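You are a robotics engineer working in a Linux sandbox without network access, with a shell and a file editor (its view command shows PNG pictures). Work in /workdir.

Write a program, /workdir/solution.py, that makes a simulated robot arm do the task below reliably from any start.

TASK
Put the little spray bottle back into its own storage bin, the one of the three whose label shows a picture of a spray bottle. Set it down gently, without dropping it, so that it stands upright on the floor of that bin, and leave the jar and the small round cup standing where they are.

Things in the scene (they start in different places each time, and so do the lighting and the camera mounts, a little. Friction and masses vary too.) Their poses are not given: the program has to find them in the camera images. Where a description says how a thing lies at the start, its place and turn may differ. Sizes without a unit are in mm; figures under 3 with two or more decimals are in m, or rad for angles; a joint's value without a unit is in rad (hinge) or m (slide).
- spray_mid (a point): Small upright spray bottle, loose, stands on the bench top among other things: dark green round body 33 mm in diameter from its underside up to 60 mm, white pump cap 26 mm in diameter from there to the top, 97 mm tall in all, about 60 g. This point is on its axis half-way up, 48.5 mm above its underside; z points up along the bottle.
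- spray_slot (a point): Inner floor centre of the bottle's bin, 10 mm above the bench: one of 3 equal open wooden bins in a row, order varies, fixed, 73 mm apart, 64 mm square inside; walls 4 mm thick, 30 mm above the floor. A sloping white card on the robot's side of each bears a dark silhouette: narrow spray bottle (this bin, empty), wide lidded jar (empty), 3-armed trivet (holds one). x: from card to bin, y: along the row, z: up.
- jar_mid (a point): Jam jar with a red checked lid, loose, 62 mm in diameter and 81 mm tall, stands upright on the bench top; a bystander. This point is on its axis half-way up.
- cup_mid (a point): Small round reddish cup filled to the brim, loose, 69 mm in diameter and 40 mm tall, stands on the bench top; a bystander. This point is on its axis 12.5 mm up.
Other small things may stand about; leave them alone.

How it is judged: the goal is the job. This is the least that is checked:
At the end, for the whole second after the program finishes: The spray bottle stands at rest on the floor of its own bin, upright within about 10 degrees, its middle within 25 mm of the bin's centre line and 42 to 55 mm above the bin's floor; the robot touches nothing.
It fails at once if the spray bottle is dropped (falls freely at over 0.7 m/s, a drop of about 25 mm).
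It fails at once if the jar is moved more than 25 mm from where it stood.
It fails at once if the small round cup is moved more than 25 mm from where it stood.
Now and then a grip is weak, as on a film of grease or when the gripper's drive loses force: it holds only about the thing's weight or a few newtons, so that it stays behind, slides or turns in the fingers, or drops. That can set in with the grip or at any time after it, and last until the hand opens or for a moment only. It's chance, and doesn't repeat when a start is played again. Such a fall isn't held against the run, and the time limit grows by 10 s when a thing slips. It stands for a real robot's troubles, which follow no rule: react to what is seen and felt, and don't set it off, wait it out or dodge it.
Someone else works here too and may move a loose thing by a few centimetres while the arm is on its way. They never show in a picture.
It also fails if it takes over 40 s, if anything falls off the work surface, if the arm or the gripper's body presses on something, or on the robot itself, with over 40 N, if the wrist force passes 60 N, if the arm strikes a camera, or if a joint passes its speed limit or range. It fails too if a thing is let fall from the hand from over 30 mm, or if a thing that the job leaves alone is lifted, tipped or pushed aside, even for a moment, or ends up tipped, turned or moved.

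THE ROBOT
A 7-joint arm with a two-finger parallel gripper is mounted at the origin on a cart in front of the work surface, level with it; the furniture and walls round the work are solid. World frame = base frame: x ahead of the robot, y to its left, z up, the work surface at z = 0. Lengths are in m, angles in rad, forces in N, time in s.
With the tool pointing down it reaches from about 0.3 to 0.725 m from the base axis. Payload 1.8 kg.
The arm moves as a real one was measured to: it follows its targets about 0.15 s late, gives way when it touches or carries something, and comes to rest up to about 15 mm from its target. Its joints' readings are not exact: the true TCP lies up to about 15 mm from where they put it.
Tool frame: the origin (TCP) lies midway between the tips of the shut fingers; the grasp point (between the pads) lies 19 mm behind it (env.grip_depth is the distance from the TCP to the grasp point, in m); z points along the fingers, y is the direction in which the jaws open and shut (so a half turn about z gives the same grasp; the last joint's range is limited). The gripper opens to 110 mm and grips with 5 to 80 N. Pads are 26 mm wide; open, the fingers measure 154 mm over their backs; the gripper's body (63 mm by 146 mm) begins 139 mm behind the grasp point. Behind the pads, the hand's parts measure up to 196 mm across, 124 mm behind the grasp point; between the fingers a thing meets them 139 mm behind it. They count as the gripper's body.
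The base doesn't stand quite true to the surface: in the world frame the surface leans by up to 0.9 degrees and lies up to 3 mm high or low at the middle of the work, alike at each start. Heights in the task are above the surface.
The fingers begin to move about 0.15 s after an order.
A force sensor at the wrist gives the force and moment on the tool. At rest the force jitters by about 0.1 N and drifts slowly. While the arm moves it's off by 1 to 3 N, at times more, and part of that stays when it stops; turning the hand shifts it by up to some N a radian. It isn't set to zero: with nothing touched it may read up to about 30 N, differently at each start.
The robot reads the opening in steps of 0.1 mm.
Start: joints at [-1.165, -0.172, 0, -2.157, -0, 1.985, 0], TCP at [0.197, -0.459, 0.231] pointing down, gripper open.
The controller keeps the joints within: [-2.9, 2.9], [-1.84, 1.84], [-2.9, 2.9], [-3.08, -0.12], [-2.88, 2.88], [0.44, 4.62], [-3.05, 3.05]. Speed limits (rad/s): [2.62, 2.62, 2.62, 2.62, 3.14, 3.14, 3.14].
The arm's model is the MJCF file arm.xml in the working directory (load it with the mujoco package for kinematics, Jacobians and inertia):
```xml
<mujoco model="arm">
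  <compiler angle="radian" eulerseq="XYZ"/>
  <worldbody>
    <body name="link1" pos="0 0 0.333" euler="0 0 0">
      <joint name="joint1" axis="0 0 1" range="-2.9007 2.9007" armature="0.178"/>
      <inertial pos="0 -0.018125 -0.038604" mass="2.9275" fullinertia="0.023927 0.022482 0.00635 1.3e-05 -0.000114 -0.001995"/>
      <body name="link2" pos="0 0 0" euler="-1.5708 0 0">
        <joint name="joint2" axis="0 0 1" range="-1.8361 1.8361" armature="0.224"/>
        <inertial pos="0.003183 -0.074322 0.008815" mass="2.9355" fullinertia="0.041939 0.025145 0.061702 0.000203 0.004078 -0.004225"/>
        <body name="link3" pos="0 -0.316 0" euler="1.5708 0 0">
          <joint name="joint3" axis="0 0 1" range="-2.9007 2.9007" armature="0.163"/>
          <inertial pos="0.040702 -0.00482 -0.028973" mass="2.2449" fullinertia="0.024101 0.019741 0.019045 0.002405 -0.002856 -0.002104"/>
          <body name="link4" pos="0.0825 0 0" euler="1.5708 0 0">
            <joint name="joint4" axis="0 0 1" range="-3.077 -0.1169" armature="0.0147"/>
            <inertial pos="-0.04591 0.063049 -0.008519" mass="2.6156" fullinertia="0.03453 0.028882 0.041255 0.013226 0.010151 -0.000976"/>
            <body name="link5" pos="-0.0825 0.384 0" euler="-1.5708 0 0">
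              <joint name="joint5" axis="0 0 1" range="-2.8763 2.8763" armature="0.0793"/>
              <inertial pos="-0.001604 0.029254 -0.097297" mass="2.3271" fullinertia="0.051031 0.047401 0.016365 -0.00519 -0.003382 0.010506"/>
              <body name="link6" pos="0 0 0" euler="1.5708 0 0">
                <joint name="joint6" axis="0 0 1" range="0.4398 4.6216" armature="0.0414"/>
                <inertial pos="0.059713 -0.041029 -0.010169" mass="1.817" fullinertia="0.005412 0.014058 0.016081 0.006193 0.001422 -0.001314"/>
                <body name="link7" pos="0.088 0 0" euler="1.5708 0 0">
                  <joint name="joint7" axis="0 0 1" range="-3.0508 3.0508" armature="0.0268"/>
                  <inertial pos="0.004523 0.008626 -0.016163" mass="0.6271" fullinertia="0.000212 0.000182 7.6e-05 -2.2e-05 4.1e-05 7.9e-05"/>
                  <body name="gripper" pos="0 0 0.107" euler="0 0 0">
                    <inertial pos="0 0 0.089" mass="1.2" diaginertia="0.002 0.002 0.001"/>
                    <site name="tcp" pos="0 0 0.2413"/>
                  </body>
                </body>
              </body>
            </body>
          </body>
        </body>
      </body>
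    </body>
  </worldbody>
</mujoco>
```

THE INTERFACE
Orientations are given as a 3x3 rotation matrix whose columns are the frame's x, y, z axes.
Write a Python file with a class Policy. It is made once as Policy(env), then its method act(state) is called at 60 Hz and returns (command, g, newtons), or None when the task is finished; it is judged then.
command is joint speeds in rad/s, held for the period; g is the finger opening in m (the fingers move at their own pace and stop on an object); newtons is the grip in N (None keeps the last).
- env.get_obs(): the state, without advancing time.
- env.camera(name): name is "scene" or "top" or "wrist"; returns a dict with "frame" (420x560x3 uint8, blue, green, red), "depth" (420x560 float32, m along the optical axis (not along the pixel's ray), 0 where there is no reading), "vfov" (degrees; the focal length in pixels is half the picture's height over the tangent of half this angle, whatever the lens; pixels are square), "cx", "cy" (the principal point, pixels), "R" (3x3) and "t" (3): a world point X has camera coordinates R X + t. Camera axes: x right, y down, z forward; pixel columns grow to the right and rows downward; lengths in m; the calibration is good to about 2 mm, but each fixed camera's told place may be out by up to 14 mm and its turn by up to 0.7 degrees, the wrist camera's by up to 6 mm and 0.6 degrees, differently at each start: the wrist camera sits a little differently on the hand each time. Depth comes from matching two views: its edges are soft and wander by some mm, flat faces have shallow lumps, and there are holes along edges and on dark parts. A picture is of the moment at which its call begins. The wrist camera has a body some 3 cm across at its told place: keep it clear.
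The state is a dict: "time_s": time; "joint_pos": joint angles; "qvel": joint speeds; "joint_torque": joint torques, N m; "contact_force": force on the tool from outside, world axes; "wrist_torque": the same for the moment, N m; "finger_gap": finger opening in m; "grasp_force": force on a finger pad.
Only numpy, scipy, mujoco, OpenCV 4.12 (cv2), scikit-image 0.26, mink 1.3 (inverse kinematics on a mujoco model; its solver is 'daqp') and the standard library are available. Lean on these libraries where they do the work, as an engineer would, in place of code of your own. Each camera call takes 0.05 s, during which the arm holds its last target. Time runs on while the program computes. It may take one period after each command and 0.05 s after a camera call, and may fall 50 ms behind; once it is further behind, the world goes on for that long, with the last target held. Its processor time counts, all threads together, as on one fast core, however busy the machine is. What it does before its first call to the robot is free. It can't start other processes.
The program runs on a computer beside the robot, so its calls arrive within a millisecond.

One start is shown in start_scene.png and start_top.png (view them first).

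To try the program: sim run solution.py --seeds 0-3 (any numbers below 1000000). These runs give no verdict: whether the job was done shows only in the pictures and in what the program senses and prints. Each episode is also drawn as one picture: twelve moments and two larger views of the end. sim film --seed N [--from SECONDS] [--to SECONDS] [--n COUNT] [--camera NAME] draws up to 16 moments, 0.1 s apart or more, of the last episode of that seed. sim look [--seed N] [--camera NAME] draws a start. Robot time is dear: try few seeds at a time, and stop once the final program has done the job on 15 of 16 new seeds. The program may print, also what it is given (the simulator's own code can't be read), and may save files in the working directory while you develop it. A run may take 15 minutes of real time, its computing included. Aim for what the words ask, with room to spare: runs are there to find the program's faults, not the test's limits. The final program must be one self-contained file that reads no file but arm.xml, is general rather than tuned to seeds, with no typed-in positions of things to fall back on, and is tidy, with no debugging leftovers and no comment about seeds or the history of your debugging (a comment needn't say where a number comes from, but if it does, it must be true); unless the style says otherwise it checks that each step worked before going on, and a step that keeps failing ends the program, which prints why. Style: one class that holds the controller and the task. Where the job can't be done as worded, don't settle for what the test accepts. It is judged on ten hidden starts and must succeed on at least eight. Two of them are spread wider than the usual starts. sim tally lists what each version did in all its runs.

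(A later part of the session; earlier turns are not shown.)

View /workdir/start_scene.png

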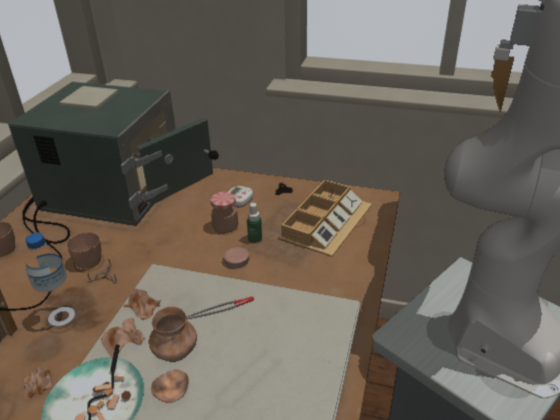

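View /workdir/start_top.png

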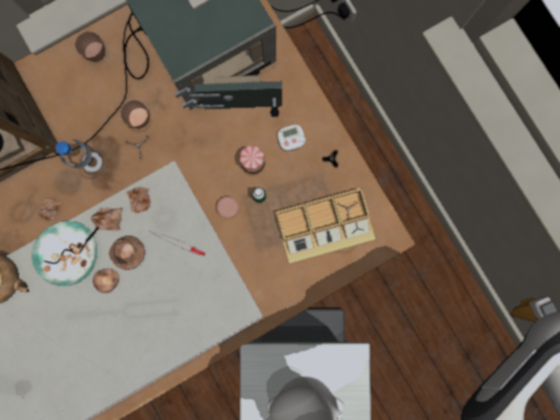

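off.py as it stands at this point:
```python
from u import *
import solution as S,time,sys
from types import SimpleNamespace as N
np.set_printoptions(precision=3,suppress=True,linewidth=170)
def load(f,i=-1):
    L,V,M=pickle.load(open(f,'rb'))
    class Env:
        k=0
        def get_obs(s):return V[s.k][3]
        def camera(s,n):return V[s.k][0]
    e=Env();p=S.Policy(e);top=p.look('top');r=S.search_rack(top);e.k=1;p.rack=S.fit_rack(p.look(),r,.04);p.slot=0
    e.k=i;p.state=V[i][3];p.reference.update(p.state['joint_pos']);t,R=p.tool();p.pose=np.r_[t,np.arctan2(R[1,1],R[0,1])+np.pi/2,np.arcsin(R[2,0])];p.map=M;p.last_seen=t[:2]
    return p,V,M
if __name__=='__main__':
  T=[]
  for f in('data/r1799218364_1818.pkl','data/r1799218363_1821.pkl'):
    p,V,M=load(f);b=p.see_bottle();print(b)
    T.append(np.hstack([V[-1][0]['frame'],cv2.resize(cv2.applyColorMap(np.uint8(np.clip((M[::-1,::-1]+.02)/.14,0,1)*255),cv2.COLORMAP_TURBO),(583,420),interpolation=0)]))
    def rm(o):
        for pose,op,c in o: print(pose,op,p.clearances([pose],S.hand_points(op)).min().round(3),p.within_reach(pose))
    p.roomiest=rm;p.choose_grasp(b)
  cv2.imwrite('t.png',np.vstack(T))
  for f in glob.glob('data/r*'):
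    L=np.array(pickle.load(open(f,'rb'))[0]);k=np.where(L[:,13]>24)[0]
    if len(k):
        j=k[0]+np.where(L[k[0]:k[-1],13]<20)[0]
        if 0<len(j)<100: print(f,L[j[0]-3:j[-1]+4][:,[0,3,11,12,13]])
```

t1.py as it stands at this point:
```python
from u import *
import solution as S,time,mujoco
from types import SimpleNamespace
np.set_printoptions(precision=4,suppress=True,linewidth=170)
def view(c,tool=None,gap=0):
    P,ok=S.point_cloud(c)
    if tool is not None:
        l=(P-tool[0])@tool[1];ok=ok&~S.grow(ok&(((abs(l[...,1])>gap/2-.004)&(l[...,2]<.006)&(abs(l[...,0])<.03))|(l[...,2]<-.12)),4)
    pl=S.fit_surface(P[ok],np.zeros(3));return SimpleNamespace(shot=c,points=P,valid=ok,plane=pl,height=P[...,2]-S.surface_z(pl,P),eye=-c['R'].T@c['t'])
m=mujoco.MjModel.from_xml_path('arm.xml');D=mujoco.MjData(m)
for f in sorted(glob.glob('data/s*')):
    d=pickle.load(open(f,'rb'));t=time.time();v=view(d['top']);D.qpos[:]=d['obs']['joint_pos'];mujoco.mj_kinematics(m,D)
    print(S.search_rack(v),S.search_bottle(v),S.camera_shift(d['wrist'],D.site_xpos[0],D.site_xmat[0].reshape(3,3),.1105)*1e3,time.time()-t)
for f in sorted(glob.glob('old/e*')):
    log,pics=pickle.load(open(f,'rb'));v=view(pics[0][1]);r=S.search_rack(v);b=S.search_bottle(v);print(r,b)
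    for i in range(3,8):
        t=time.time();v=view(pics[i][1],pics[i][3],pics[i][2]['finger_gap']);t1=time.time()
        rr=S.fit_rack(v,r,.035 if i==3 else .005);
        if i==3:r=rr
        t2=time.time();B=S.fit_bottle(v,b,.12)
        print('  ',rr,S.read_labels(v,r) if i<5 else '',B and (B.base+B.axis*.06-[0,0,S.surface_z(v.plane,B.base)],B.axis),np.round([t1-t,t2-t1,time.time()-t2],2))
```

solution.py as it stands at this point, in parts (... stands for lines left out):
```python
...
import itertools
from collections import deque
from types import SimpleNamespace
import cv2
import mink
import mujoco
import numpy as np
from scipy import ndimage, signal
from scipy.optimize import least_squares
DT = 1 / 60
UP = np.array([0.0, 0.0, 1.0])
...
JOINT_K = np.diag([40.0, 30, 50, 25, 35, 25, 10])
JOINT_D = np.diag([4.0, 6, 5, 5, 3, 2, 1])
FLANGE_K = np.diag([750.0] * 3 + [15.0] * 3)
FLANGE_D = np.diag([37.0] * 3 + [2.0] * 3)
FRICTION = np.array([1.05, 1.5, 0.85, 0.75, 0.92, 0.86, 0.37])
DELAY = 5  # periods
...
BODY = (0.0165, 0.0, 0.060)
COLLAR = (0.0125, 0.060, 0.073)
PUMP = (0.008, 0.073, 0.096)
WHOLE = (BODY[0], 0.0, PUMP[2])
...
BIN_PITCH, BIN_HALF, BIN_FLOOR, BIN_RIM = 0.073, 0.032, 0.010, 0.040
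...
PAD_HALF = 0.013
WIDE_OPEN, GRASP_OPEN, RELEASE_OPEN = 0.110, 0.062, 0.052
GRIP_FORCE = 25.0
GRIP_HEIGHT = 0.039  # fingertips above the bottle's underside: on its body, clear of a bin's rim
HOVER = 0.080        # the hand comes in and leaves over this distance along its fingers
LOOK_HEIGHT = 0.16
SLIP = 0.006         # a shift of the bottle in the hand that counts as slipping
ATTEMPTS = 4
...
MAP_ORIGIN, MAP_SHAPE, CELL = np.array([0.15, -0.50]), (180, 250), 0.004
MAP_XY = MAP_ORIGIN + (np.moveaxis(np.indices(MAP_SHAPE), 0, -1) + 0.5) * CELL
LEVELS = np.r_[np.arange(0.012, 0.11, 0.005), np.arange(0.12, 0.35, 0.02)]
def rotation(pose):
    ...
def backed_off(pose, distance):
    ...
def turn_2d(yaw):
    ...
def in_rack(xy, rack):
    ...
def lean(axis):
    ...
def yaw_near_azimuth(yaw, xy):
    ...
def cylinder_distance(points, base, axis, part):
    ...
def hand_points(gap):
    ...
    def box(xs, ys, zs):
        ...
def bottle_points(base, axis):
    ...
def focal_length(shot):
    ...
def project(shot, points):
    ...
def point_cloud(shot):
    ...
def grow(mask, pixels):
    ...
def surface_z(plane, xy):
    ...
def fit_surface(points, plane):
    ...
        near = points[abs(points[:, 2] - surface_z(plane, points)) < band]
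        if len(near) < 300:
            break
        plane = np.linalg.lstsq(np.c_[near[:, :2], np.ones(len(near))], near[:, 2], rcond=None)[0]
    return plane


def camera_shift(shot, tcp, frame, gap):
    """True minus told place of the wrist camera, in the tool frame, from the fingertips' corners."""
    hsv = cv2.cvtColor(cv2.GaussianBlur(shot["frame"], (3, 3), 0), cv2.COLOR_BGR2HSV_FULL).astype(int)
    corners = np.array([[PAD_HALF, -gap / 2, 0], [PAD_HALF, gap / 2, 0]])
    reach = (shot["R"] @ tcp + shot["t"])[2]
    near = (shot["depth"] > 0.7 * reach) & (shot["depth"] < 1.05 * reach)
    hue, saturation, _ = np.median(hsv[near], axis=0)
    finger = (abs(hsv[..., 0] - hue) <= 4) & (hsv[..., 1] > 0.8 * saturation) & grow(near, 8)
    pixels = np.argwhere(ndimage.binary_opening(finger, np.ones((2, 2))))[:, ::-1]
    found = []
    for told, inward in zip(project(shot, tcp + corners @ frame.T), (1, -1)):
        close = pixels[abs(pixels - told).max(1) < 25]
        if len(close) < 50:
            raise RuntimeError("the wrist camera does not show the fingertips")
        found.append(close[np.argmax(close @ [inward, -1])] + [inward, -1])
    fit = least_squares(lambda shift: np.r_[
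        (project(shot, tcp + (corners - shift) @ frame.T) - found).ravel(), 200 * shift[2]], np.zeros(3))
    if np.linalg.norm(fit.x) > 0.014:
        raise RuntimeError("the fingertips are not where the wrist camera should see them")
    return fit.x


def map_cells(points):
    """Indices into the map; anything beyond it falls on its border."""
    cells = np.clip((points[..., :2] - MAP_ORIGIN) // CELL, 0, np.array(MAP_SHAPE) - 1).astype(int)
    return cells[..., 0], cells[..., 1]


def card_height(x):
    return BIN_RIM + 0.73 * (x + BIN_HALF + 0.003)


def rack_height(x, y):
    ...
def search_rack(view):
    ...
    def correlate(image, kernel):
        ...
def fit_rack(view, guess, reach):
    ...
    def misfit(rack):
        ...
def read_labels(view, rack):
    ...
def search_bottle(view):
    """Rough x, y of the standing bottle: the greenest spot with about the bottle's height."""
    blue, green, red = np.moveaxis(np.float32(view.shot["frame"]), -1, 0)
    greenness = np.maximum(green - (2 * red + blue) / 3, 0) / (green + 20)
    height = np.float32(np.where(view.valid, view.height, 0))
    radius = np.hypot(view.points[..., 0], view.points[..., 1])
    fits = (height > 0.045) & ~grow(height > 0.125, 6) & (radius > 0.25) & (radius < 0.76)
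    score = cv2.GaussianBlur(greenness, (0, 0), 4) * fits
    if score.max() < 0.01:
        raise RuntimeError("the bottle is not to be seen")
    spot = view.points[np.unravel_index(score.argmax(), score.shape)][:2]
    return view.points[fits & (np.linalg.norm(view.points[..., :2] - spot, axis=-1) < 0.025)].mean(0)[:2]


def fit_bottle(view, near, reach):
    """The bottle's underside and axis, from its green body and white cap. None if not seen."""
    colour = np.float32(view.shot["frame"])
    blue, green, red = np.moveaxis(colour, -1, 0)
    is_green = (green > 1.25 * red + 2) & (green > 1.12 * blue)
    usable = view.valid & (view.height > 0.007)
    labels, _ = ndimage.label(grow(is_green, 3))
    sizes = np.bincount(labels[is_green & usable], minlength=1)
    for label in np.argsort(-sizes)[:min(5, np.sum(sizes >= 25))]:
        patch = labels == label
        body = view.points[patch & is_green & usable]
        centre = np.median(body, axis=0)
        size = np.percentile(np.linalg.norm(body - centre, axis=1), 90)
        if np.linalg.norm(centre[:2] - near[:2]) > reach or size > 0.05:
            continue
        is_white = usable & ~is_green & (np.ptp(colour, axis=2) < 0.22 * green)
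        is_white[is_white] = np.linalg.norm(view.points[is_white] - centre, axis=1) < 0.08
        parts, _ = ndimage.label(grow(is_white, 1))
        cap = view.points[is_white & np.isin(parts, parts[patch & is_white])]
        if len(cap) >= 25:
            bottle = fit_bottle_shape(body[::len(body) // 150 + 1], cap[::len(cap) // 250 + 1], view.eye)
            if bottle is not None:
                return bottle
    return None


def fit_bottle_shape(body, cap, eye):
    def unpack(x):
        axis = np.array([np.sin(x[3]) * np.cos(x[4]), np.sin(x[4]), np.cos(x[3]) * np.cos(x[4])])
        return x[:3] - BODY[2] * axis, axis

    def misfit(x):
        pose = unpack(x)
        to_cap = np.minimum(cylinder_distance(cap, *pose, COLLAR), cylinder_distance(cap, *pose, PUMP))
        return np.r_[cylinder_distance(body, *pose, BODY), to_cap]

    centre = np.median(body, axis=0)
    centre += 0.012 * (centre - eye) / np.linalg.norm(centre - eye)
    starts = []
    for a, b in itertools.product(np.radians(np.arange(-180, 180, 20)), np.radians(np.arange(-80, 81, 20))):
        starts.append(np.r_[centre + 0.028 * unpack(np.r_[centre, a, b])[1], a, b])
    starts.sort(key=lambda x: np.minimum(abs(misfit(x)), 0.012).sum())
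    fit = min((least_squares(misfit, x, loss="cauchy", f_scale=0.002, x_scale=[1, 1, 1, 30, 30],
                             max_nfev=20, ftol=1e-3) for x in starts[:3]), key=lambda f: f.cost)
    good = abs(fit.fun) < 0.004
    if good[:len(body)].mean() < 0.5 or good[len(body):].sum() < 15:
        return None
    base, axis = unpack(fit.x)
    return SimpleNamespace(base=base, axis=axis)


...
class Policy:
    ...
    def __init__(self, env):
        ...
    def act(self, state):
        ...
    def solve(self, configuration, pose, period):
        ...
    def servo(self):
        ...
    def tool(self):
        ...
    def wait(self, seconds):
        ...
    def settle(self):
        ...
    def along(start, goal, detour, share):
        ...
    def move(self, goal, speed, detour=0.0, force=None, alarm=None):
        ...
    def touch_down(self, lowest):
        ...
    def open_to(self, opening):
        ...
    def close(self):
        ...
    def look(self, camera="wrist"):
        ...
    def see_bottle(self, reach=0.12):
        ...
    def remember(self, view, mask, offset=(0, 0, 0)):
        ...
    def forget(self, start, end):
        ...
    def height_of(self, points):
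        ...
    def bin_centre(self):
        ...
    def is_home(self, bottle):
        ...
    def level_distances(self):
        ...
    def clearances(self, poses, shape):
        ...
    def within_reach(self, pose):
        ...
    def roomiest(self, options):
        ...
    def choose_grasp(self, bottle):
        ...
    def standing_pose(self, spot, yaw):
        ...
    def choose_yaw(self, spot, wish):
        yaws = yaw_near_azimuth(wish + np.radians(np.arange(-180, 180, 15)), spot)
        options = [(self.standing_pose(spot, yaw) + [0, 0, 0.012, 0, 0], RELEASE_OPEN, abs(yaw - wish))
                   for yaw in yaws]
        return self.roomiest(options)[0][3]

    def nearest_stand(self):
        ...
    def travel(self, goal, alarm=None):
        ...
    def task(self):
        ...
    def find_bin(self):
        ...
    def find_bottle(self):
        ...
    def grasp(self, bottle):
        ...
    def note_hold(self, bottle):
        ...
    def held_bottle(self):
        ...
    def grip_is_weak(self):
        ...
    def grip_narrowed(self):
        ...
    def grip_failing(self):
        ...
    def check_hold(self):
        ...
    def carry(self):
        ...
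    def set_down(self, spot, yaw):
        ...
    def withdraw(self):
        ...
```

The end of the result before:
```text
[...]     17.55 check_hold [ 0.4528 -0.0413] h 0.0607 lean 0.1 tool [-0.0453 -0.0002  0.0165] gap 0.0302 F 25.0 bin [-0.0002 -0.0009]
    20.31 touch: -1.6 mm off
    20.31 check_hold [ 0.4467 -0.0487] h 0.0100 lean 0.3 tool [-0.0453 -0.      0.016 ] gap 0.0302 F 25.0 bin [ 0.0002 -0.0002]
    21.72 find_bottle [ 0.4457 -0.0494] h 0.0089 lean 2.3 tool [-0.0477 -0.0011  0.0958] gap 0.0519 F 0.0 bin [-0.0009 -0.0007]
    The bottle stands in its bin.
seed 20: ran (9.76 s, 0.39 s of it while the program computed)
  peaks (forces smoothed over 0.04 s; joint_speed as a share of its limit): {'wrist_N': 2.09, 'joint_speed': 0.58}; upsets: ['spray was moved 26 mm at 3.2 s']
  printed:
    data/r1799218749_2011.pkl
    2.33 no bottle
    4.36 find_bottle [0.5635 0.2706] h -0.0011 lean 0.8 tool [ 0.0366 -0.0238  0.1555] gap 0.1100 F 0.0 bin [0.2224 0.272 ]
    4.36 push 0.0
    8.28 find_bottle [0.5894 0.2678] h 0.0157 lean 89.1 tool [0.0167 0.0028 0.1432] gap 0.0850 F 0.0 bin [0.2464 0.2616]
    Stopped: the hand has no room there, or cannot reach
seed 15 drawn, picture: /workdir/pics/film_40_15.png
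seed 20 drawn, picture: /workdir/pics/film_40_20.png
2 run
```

```bash
cd /workdir; cat > t3.py <<'E'
from off import *
import itertools
L=np.array(pickle.load(open('data/r1799218666_1942.pkl','rb'))[0])
if len(sys.argv)>1: print(L[(L[:,0]>12.4)&(L[:,0]<14)][::4][:,[0,1,2,3,4,8,9,10,11,12,13]])
rows=[]
for f in sorted(glob.glob('data/r*')):
    L,V,M=pickle.load(open(f,'rb'))
    if len(V)<8 or abs(V[-1][2][2,0])>.2: continue
    p,V,M=load(f);r=[]
    for k in (-1,-2,-4,3):
        p.env.k=k;v=p.look();b=S.fit_bottle(v,v.tcp,.2)
        if b is None:r.append(np.nan);continue
        n=np.array([-v.plane[0],-v.plane[1],1]);n/=np.linalg.norm(n);r.append(np.degrees(np.arccos(b.axis@n)))
    rows.append(r)
rows=np.array(rows);print(np.sort(rows.T,1).round(1))
E
python3 t3.py 1; sed -i 's/^    good = abs(fit.fun) < 0.004/    fit = least_squares(misfit, fit.x, loss="arctan", f_scale=0.0015, x_scale=[1, 1, 1, 30, 30], max_nfev=20, ftol=1e-4)\n&/' solution.py; python3 t3.py
```

```text
[[ 12.408   0.452   0.071   0.097   0.832   0.098  -8.107 -17.437   0.311   0.032   4.996]
 [ 12.475   0.452   0.071   0.097   0.924   0.098  -7.52  -17.861   0.29    0.032   4.996]
 [ 12.542   0.452   0.071   0.097   1.012   0.098  -7.397 -18.036  -0.407   0.032   4.997]
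 [ 12.608   0.452   0.072   0.097   1.092   0.098  -6.757 -17.654   0.281   0.031   4.992]
 [ 12.675   0.452   0.072   0.097   1.163   0.098  -6.804 -17.665   0.34    0.031   4.997]
 [ 12.742   0.452   0.073   0.097   1.224   0.098  -6.895 -17.768   0.047   0.031   4.998]
 [ 12.808   0.452   0.073   0.097   1.274   0.098  -6.318 -18.038   0.234   0.031   4.999]
 [ 12.875   0.452   0.073   0.097   1.313   0.098  -5.701 -18.377   0.419   0.031   4.999]
 [ 12.942   0.452   0.073   0.097   1.34    0.098  -6.528 -17.562   0.598   0.031   4.999]
 [ 13.008   0.452   0.073   0.097   1.357   0.098  -6.366 -17.812   0.893   0.031   5.   ]
 [ 13.075   0.452   0.073   0.097   1.365   0.098  -5.988 -17.362   0.526   0.031   5.   ]
 [ 13.142   0.452   0.073   0.097   1.368   0.098  -6.231 -17.788   0.65    0.031   5.   ]
 [ 13.208   0.452   0.073   0.097   1.368   0.098  -6.157 -17.625   0.577   0.031   5.   ]
 [ 13.275   0.452   0.073   0.096   1.368   0.098  -6.203 -17.651   0.509   0.031   5.   ]
 [ 13.342   0.452   0.073   0.091   1.368   0.097  -6.024 -17.54    1.875   0.031   5.   ]
 [ 13.408   0.452   0.073   0.083   1.368   0.094  -5.823 -17.289   2.644   0.031   5.   ]
 [ 13.475   0.452   0.073   0.075   1.368   0.087  -6.171 -17.153   2.113   0.031   5.   ]
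 [ 13.542   0.452   0.073   0.067   1.368   0.076  -5.928 -17.597   0.497   0.031   5.   ]
 [ 13.608   0.452   0.073   0.063   1.368   0.067  -6.285 -17.222  -0.629   0.031   5.   ]
 [ 13.675   0.452   0.073   0.063   1.368   0.061  -6.336 -17.543  -1.338   0.031   5.   ]
 [ 13.742   0.452   0.073   0.063   1.368   0.06   -7.182 -17.749  -0.181   0.031   5.   ]
 [ 13.808   0.452   0.073   0.063   1.368   0.061  -6.312 -17.557   0.634   0.031   5.   ]
 [ 13.925   0.452   0.073   0.062   1.368   0.063  -6.109 -17.333   0.73    0.031   5.   ]
 [ 13.992   0.452   0.073   0.061   1.368   0.063  -6.152 -17.367   0.242   0.031   5.   ]]
[[0.2 0.3 0.4 0.5 0.5 0.5 0.7 0.7 0.7 1.6 1.6 3.5 3.7 3.9 4.6 6.3]
 [0.2 0.2 0.4 0.4 0.4 0.4 0.6 0.8 0.8 1.1 1.1 1.2 1.4 2.1 2.5 3.8]
 [0.2 0.3 0.3 0.4 0.7 0.8 0.8 0.9 1.  1.1 1.2 1.3 2.  2.8 3.1 3.6]
 [0.2 0.3 0.4 0.4 0.5 0.6 0.6 0.8 1.1 1.2 1.5 1.6 1.6 2.  3.2 3.4]]
[[0.2 0.3 0.5 0.5 0.6 0.6 0.6 0.7 0.8 1.6 1.7 3.5 3.6 3.7 4.8 6.7]
 [0.2 0.3 0.3 0.4 0.4 0.5 0.7 0.7 0.7 1.  1.2 1.2 1.4 1.9 2.2 3.2]
 [0.3 0.3 0.3 0.4 0.7 0.8 0.8 1.  1.1 1.1 1.1 1.1 2.  2.1 2.8 3.6]
 [0.2 0.4 0.4 0.4 0.6 0.7 0.8 0.9 1.1 1.1 1.3 1.5 2.  2.5 3.  3.3]]
```

```bash
cd /workdir; sed -i '/loss="arctan"/d' solution.py; cat > t4.py <<'E'
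from off import *
orig=S.fit_bottle_shape;last={}
def spy(body,cap,eye):
    last['b'],last['c']=body,cap;return orig(body,cap,eye)
S.fit_bottle_shape=spy
out=[]
for f in sorted(glob.glob('data/r*')):
    L,V,M=pickle.load(open(f,'rb'))
    if len(V)<8 or abs(V[-1][2][2,0])>.2: continue
    p,V,M=load(f);v=p.look();b=S.fit_bottle(v,v.tcp,.2)
    n=np.array([-v.plane[0],-v.plane[1],1]);e=np.degrees(np.arccos(b.axis@n/np.linalg.norm(n)))
    c=S.project(v.shot,b.base+.06*b.axis).astype(int)-45;im=cv2.resize(v.shot['frame'][c[1]:c[1]+90,c[0]:c[0]+90],None,fx=4,fy=4);a=im.copy()
    for P,col in((last['b'],(0,255,0)),(last['c'],(0,0,255))):
        for u in S.project(v.shot,P):cv2.circle(im,tuple(((u-c)*4+2).astype(int)),1,col,-1)
    h=cv2.resize(hm(v.shot)[c[1]:c[1]+90,c[0]:c[0]+90],None,fx=4,fy=4)
    cv2.putText(a,'%.1f'%e,(5,25),0,1,(255,255,255),2);out.append((e,np.vstack([a,im,h])))
out.sort(key=lambda x:-x[0]);cv2.imwrite('t.png',np.hstack([o[1] for o in out[:4]+out[-1:]]))
E
python3 t4.py
```

View /workdir/t.png

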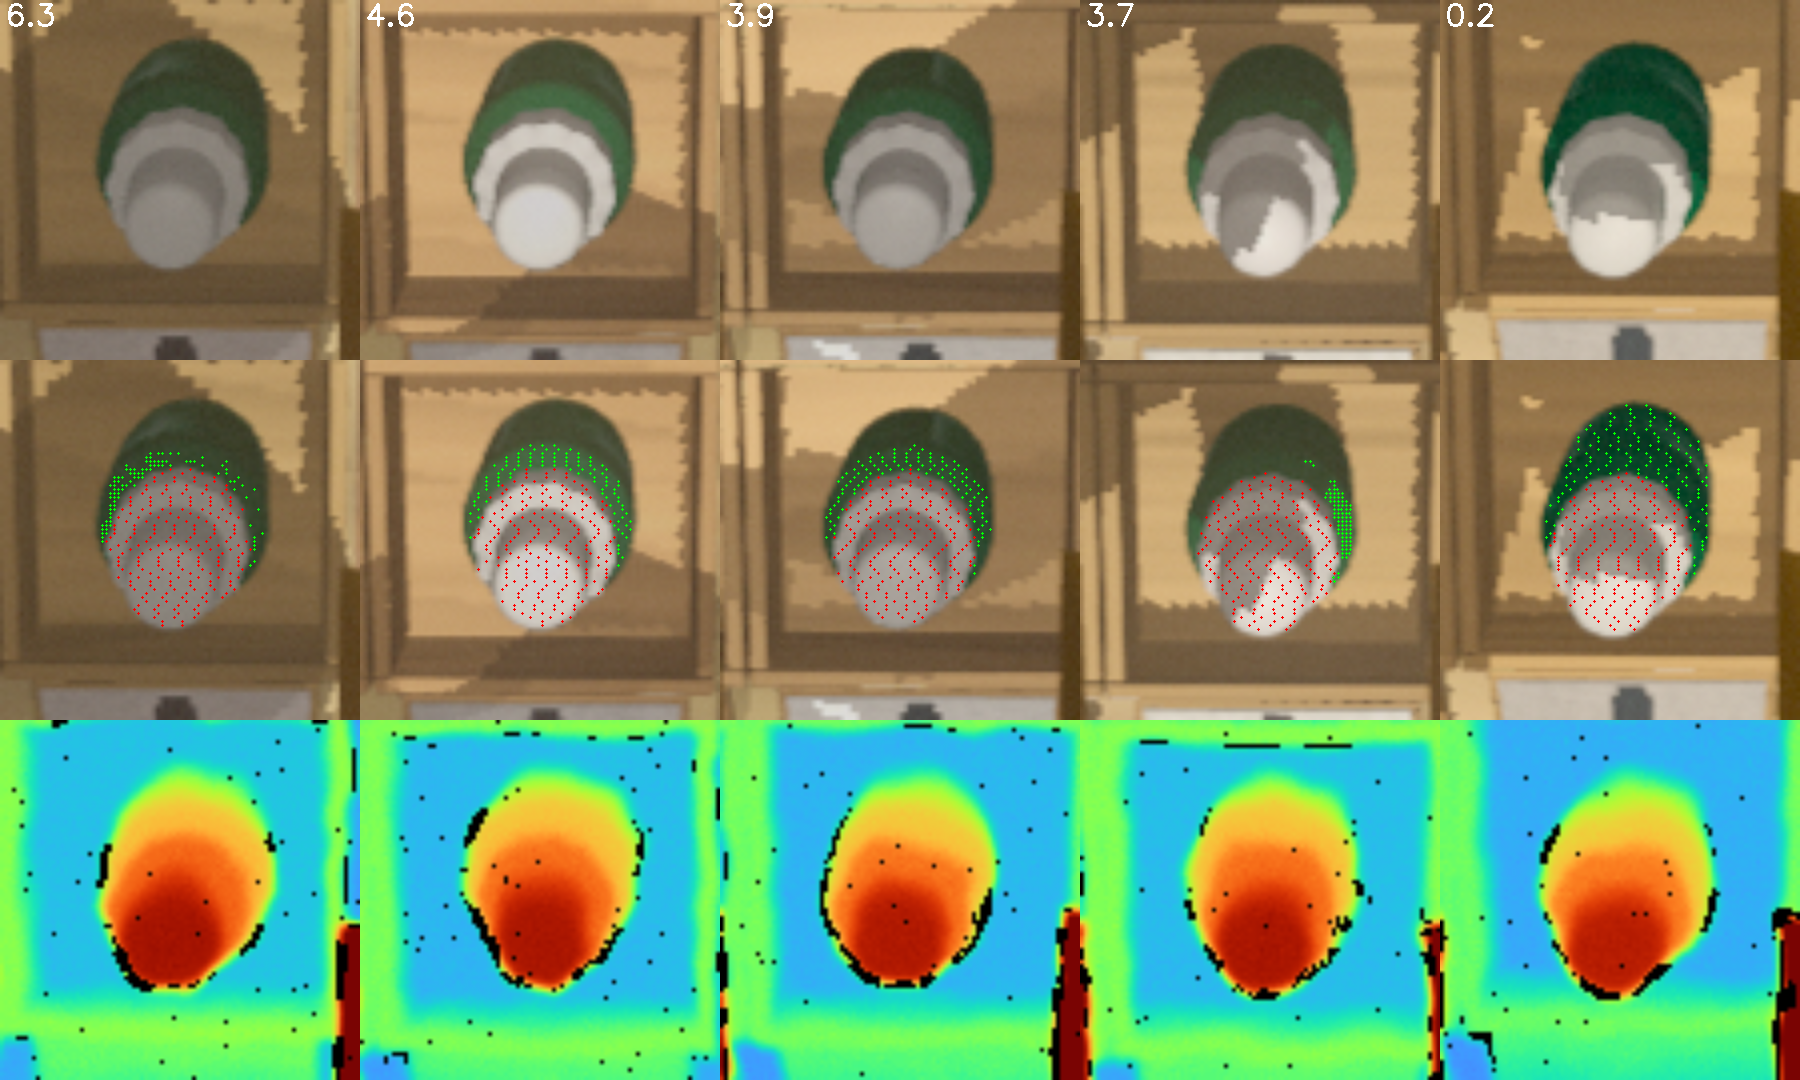

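```bash
cd /workdir; cat > t5.py <<'E'
from off import *
for f in sorted(glob.glob('data/r*')+glob.glob('old/r*')):
    L,V,M=pickle.load(open(f,'rb'))
    if len(V)<8 or abs(V[-1][2][2,0])>.2: continue
    p,V,M=load(f);v=p.look();b=S.fit_bottle(v,v.tcp,.2)
    col=v.shot['frame'].astype(float);gr=col[...,1]/(col[...,2]+1);gb=col[...,1]/(col[...,0]+1)
    al=(v.points-b.base)@b.axis;on=v.valid&(S.cylinder_distance(v.points,b.base,b.axis,S.WHOLE)<.002);k=on&(al>.025)&(al<.055);w=on&(al>.07)
    x,y=np.moveaxis(S.in_rack(v.points[...,:2],p.rack),-1,0);r=v.valid&(abs(x)<.03)&(abs(y)<.11)&~S.grow(on,8)&(gb>1.3)
    cd=v.valid&(abs(x+.055)<.01)&(abs(y)<.1)&(gb<1.25)&(gb>.9)
    p.env.k=0;p.state=V[0][3];t=p.look('top');s=S.search_bottle(t)
    B,G,R=np.moveaxis(np.float32(t.shot['frame']),-1,0);g=cv2.GaussianBlur(np.maximum(G-(2*R+B)/3,0)/(G+20),(0,0),4);h=np.where(t.valid,t.height,0);rad=np.hypot(t.points[...,0],t.points[...,1])
    sc=g*((h>.045)&~S.grow(h>.125,6)&(rad>.25)&(rad<.76));far=np.linalg.norm(t.points[...,:2]-s,axis=-1)>.05;j=np.unravel_index((sc*far).argmax(),sc.shape)
    print('body g/r',np.percentile(gr[k],[25,50]),'g/b',np.percentile(gb[k],[10,50]),'cap',np.percentile(gr[w],95).round(2),np.percentile(gb[w],95).round(2),'rack',np.percentile(gr[r],99).round(2),'card',np.percentile(gr[cd],90).round(2),'top %.3f %.3f'%(sc.max(),sc[j]),t.points[j],p.shift)
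E
python3 t5.py
```

```text
body g/r [1.16  1.273] g/b [1.431 1.5  ] cap 0.96 1.07 rack 0.91 card 0.99 top 0.072 0.020 [0.721 0.162 0.036] [0. 0. 0.]
body g/r [2.529 4.   ] g/b [1.394 1.556] cap 1.0 1.09 rack 0.92 card 0.97 top 0.051 0.021 [0.733 0.16  0.039] [0. 0. 0.]
body g/r [3.755 7.111] g/b [1.438 1.642] cap 0.99 1.06 rack 0.92 card 0.98 top 0.029 0.000 [0.729 0.203 0.046] [0. 0. 0.]
body g/r [2.6   3.933] g/b [1.343 1.537] cap 0.97 1.07 rack 0.86 card 0.97 top 0.051 0.027 [0.733 0.133 0.069] [0. 0. 0.]
body g/r [2.597 4.39 ] g/b [1.4   1.579] cap 0.94 1.11 rack 0.89 card 0.95 top 0.043 0.027 [0.734 0.16  0.059] [0. 0. 0.]
body g/r [1.027 1.191] g/b [1.403 1.467] cap 0.98 1.08 rack 0.85 card 0.95 top 0.043 0.019 [0.742 0.141 0.064] [0. 0. 0.]
body g/r [2.47  4.071] g/b [1.373 1.581] cap 0.97 1.1 rack 0.83 card 1.0 top 0.029 0.017 [0.732 0.123 0.05 ] [0. 0. 0.]
body g/r [4.193 7.6  ] g/b [1.471 1.606] cap 0.97 1.05 rack 0.81 card 0.97 top 0.068 0.032 [0.718 0.122 0.055] [0. 0. 0.]
body g/r [3.052 4.833] g/b [1.364 1.526] cap 0.98 1.04 rack 0.84 card 1.0 top 0.069 0.031 [0.737 0.157 0.051] [0. 0. 0.]
body g/r [1.374 1.49 ] g/b [1.26  1.456] cap 0.98 1.06 rack 0.84 card 0.96 top 0.061 0.011 [0.745 0.153 0.067] [0. 0. 0.]
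body g/r [1.06  1.094] g/b [1.377 1.465] cap 0.96 1.1 rack 0.84 card 0.97 top 0.098 0.038 [0.732 0.115 0.07 ] [0. 0. 0.]
body g/r [1.018 1.167] g/b [1.382 1.485] cap 0.96 1.09 rack 0.9 card 0.97 top 0.032 0.002 [0.288 0.66  0.097] [0. 0. 0.]
body g/r [2.2   4.692] g/b [1.403 1.632] cap 1.0 1.11 rack 0.85 card 0.99 top 0.034 0.019 [0.272 0.676 0.047] [0. 0. 0.]
body g/r [2.8   3.724] g/b [1.436 1.556] cap 0.96 1.09 rack 0.85 card 0.98 top 0.044 0.043 [0.744 0.14  0.041] [0. 0. 0.]
body g/r [0.937 1.107] g/b [1.377 1.477] cap 0.96 1.09 rack 0.86 card 0.93 top 0.081 0.027 [0.723 0.084 0.068] [0. 0. 0.]
body g/r [1.498 2.633] g/b [1.394 1.489] cap 0.97 1.06 rack 0.82 card 1.0 top 0.049 0.006 [0.742 0.161 0.045] [0. 0. 0.]
body g/r [2.295 3.471] g/b [1.269 1.463] cap 0.98 1.05 rack 0.82 card 1.0 top 0.064 0.036 [0.743 0.14  0.054] [0. 0. 0.]
body g/r [1.149 1.23 ] g/b [1.38  1.511] cap 0.94 1.11 rack 0.83 card 0.98 top 0.129 0.041 [0.728 0.122 0.053] [0. 0. 0.]
body g/r [3.069 4.941] g/b [1.441 1.579] cap 0.97 1.07 rack 0.85 card 0.99 top 0.103 0.022 [0.745 0.105 0.059] [0. 0. 0.]
body g/r [2.    3.105] g/b [1.317 1.486] cap 0.98 1.08 rack 0.86 card 1.0 top 0.066 0.020 [0.732 0.146 0.051] [0. 0. 0.]
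```

```bash
cd /workdir; cat > p.py <<'E'
s=open('solution.py').read()
def rep(a,b):
    global s
    assert s.count(a)==1,a
    s=s.replace(a,b)
def between(a,b,new):
    global s
    i=s.index(a);j=s.index(b,i);s=s[:i]+new+s[j:]
rep("    is_green = (green > 1.25 * red + 2) & (green > 1.12 * blue)\n","    is_green = (green > red) & (green > 1.2 * blue)  # loose, as the bench may show through the body\n")
between("    height = np.float32(np.where(view.valid, view.height, 0))","    if score.max() < 0.01",'''    barred = np.ones(MAP_SHAPE, bool)
    barred[1:-1, 1:-1] = False
    tall = ndimage.binary_opening(view.valid & (view.height > 0.13), np.ones((2, 2)))
    barred[map_cells(view.points[tall])] = True
    barred = (ndimage.distance_transform_edt(~barred) * CELL < 0.028) | (np.linalg.norm(MAP_XY, axis=-1) > 0.76)
    allowed = ~barred[map_cells(view.points)] & view.valid
    fits = allowed & (view.height > 0.045)
    score = cv2.GaussianBlur(greenness * grow(fits, 6), (0, 0), 4) * fits
''')
rep("score.max() < 0.01","score.max() < 0.005")
rep('''        options = [(self.standing_pose(spot, yaw) + [0, 0, 0.012, 0, 0], RELEASE_OPEN, abs(yaw - wish))
                   for yaw in yaws]
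''','''        over_rim = [0, 0, 0.010 * (spot[2] > 0), 0, 0]  # so that the bin's own rim does not decide
        options = [(self.standing_pose(spot, yaw) + over_rim, RELEASE_OPEN, abs(yaw - wish)) for yaw in yaws]
''')
open('solution.py','w').write(s)
E
python3 p.py; python3 t3.py; cat > t6.py <<'E'
from off import *
import inspect
src=inspect.getsource(S.search_bottle).replace("    return view","    far=np.linalg.norm(view.points[...,:2]-spot,axis=-1)>.05;print('%.3f %.3f'%(score.max(),(score*far).max()),spot,end=' ')\n    return view");exec(src,S.__dict__)
for f in sorted(glob.glob('data/r*')+glob.glob('old/r*')):
    p,V,M=load(f);p.env.k=0;p.state=V[0][3];t=p.look('top');S.search_bottle(t)
    p.env.k=0;p.state=V[0][3];p.env.k=1;v=p.look();print(S.read_labels(v,p.rack)[0],round(S.read_labels(v,p.rack)[1],2),[ (S.camera_shift(V[1][0],V[1][1],V[1][2],.11)*1e3).round(1)])
E
python3 t6.py
```

```text
[[0.1 0.2 0.3 0.4 0.5 0.6 0.6 0.6 0.7 0.7 0.8 0.8 0.8 0.9 1.  1.3]
 [0.3 0.3 0.3 0.5 0.5 0.5 0.6 0.8 0.9 0.9 1.1 1.1 1.2 1.2 1.2 1.3]
 [0.2 0.3 0.3 0.4 0.5 0.6 0.6 0.8 0.8 0.9 0.9 1.  1.1 1.3 1.5 1.7]
 [0.1 0.3 0.4 0.5 0.7 0.8 0.9 0.9 0.9 1.  1.1 1.2 1.2 1.4 1.4 1.8]]
0.072 0.005 [0.535 0.163] -1 0.92 [array([ 0.5, -0.3,  1.7])]
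0.051 0.003 [0.445 0.178] 0 0.94 [array([-0.1,  0.3,  1.7])]
0.029 0.000 [0.524 0.141] 0 0.86 [array([ 0.6, -0. ,  1.4])]
0.051 0.001 [0.517 0.104] 1 0.91 [array([0.9, 0.3, 0.1])]
0.043 0.016 [0.419 0.145] 0 1.02 [array([ 0.1, -0. ,  1. ])]
0.043 0.001 [0.46  0.131] -1 0.55 [array([-0.4, -0.7,  5.2])]
0.029 0.000 [0.451 0.153] 0 0.78 [array([ 1. , -0.3, -0.3])]
0.068 0.000 [0.518 0.105] 1 0.99 [array([-0.4, -0.3,  1.6])]
0.069 0.001 [0.543 0.09 ] -1 0.98 [array([-0.2, -0.4,  2.2])]
0.061 0.004 [0.588 0.216] -1 0.38 [array([-0.2, -0.3,  2.1])]
0.098 0.000 [0.512 0.23 ] 
Traceback (most recent call last):
  File "/workdir/t6.py", line 6, in <module>
    p.env.k=0;p.state=V[0][3];p.env.k=1;v=p.look();print(S.read_labels(v,p.rack)[0],round(S.read_labels(v,p.rack)[1],2),[ (S.camera_shift(V[1][0],V[1][1],V[1][2],.11)*1e3).round(1)])
                                                                                                                           ~~~~~~~~~~~~~~^^^^^^^^^^^^^^^^^^^^^^^^^^^^^
  File "/workdir/solution.py", line 167, in camera_shift
    raise RuntimeError("the wrist camera does not show the fingertips")
RuntimeError: the wrist camera does not show the fingertips
```

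```bash
cd /workdir; cat > t7.py <<'E'
from off import *
T=[]
for f in sorted(glob.glob('data/r*')+glob.glob('old/r*')):
    L,V,M=pickle.load(open(f,'rb'));sh=V[1][0]
    try: r=S.camera_shift(sh,V[1][1],V[1][2],.11)
    except RuntimeError as e:
        hsv=cv2.cvtColor(sh['frame'],cv2.COLOR_BGR2HSV_FULL);near=(sh['depth']>.16)&(sh['depth']<.24);print(f,e,np.percentile(hsv[near],[5,50,95],axis=0))
        T.append(np.hstack([sh['frame'],cv2.applyColorMap(np.uint8(np.clip(hsv[...,0]*6.,0,255)),cv2.COLORMAP_TURBO),cv2.cvtColor(hsv[...,1],8)]))
cv2.imwrite('t.png',np.vstack(T))
E
python3 t7.py
```

View /workdir/t.png

```text
data/r1799218243_1662.pkl the wrist camera does not show the fingertips [[ 23. 138.  78.]
 [ 25. 188.  89.]
 [ 28. 233. 106.]]
old/r1799218057_1457.pkl the wrist camera does not show the fingertips [[ 23.  155.   78. ]
 [ 26.  200.   90. ]
 [ 28.  246.  114.7]]
```

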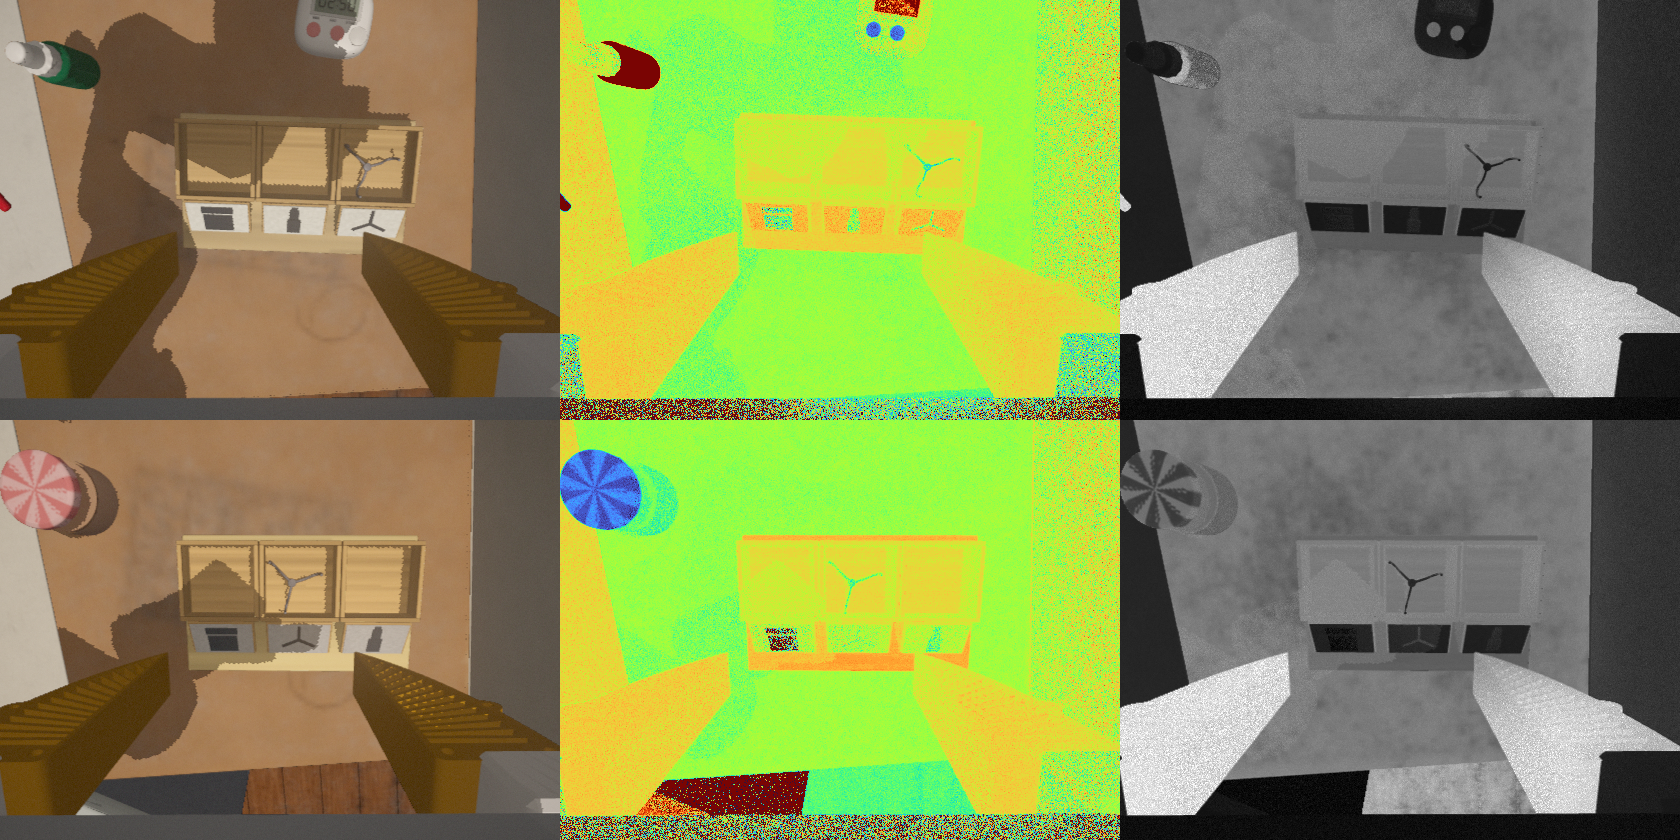

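```bash
cd /workdir; cat > p.py <<'E'
s=open('solution.py').read()
def rep(a,b):
    global s
    assert s.count(a)==1,a
    s=s.replace(a,b)
def between(a,b,new):
    global s
    i=s.index(a);j=s.index(b,i);s=s[:i]+new+s[j:]
between("def camera_shift","def map_cells",'''def camera_shift(shot, tcp, frame, gap):
    """True minus told place of the wrist camera, in the tool frame, from the fingertips' corners.

    Zero if the corners are not found where they can be.
    """
    hsv = cv2.cvtColor(cv2.GaussianBlur(shot["frame"], (3, 3), 0), cv2.COLOR_BGR2HSV_FULL).astype(int)
    corners = np.array([[PAD_HALF, -gap / 2, 0], [PAD_HALF, gap / 2, 0]])
    near = (shot["depth"] > 0) & (shot["depth"] < 1.08 * (shot["R"] @ tcp + shot["t"])[2])
    near = ndimage.binary_opening(near, iterations=2)
    pixels = np.dstack(np.indices(near.shape)[::-1])
    found = []
    for told, inward in zip(project(shot, tcp + corners @ frame.T), (1, -1)):
        window = abs(pixels - told).max(-1) < 30
        if np.sum(near & window) < 50:
            return np.zeros(3)
        hue, saturation, _ = np.median(hsv[near & window], axis=0)
        alike = (abs(hsv[..., 0] - hue) <= 4) & (hsv[..., 1] > 0.8 * saturation)
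        finger = pixels[ndimage.binary_opening(alike & window & grow(near, 8), np.ones((2, 2)))]
        if len(finger) < 50:
            return np.zeros(3)
        found.append(finger[np.argmax(finger @ [inward, -1])] + [inward, -1])
    shift = least_squares(lambda shift: np.r_[
        (project(shot, tcp + (corners - shift) @ frame.T) - found).ravel(), 200 * shift[2]], np.zeros(3)).x
    return shift if np.linalg.norm(shift) < 0.012 else np.zeros(3)


''')
open('solution.py','w').write(s)
E
python3 p.py; python3 t1.py | head -8; python3 t6.py | tail -22
```

```text
[0.528  0.006  0.3491] [0.5264 0.209 ] [-0.296   0.6848  1.9431] 0.6444861888885498
[ 0.48   -0.014   0.4363] [0.622  0.2742] [2.2608 4.9058 0.188 ] 0.417773962020874
[ 0.452  -0.066   0.1745] [0.5366 0.1685] [ 2.8664 -0.7416  1.4084] 0.37285327911376953
[0.508  0.05   0.1745] [0.6625 0.1574] [ 3.711  -0.6841 -0.6549] 0.3669016361236572
[ 0.46   -0.066   0.1745] [0.5441 0.1684] [-1.9349  0.5615 -3.9362] 0.3483240604400635
[0.552  0.018  0.2618] [0.4531 0.1857] [-4.5212 -0.9669 -3.2749] 0.3469703197479248
[ 0.472  -0.066   0.2618] [0.5292 0.1467] [ 0.0579 -1.1194  4.1753] 0.34014225006103516
[0.456  0.002  0.1745] [0.5262 0.1037] [0.2517 2.2049 0.9408] 0.35770201683044434
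0.051 0.001 [0.517 0.104] 1 0.91 [array([0.9, 0.3, 0.1])]
0.043 0.016 [0.419 0.145] 0 1.02 [array([ 0.1, -0. ,  1. ])]
0.043 0.001 [0.46  0.131] -1 0.55 [array([ 0.1, -0. ,  1. ])]
0.029 0.000 [0.451 0.153] 0 0.78 [array([ 1. , -0.3, -0.3])]
0.068 0.000 [0.518 0.105] 1 0.99 [array([-0.4, -0.3,  1.6])]
0.069 0.001 [0.543 0.09 ] -1 0.98 [array([-0.2, -0.4,  2.2])]
0.061 0.004 [0.588 0.216] -1 0.38 [array([-0.5, -0.3,  2.1])]
0.098 0.000 [0.512 0.23 ] 0 1.01 [array([ 0.1, -0.4,  2. ])]
0.032 0.001 [0.442 0.173] 0 0.88 [array([ 0. , -0.1,  1.2])]
0.029 0.000 [0.451 0.153] 0 0.76 [array([ 1. , -0.3, -0.3])]
0.051 0.001 [0.517 0.104] 1 0.91 [array([ 1.1,  0. , -0.9])]
0.066 0.000 [0.521 0.201] 1 0.99 [array([ 0. , -0. ,  1.1])]
0.034 0.010 [0.542 0.245] 1 0.98 [array([ 0.6, -0. ,  1.3])]
0.044 0.001 [0.436 0.146] 1 0.58 [array([ 0.5, -0.3,  0.2])]
0.081 0.005 [0.554 0.094] -1 0.93 [array([0.5, 0.3, 0.2])]
0.049 0.000 [0.562 0.218] -1 0.66 [array([ 0.1, -0.6,  0.9])]
0.032 0.001 [0.442 0.173] 0 0.88 [array([ 0. , -0.1,  1.2])]
0.109 0.002 [0.559 0.23 ] 0 1.01 [array([ 0.9, -0.3,  0.1])]
0.064 0.001 [0.527 0.161] 0 0.98 [array([0.6, 0.3, 0. ])]
0.129 0.001 [0.616 0.268] -1 0.99 [array([ 0.9,  0.1, -1.1])]
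0.103 0.001 [0.652 0.158] 0 0.91 [array([ 0.7,  0.3, -0.2])]
0.066 0.000 [0.521 0.201] 1 0.98 [array([ 0. , -0. ,  1.1])]
```

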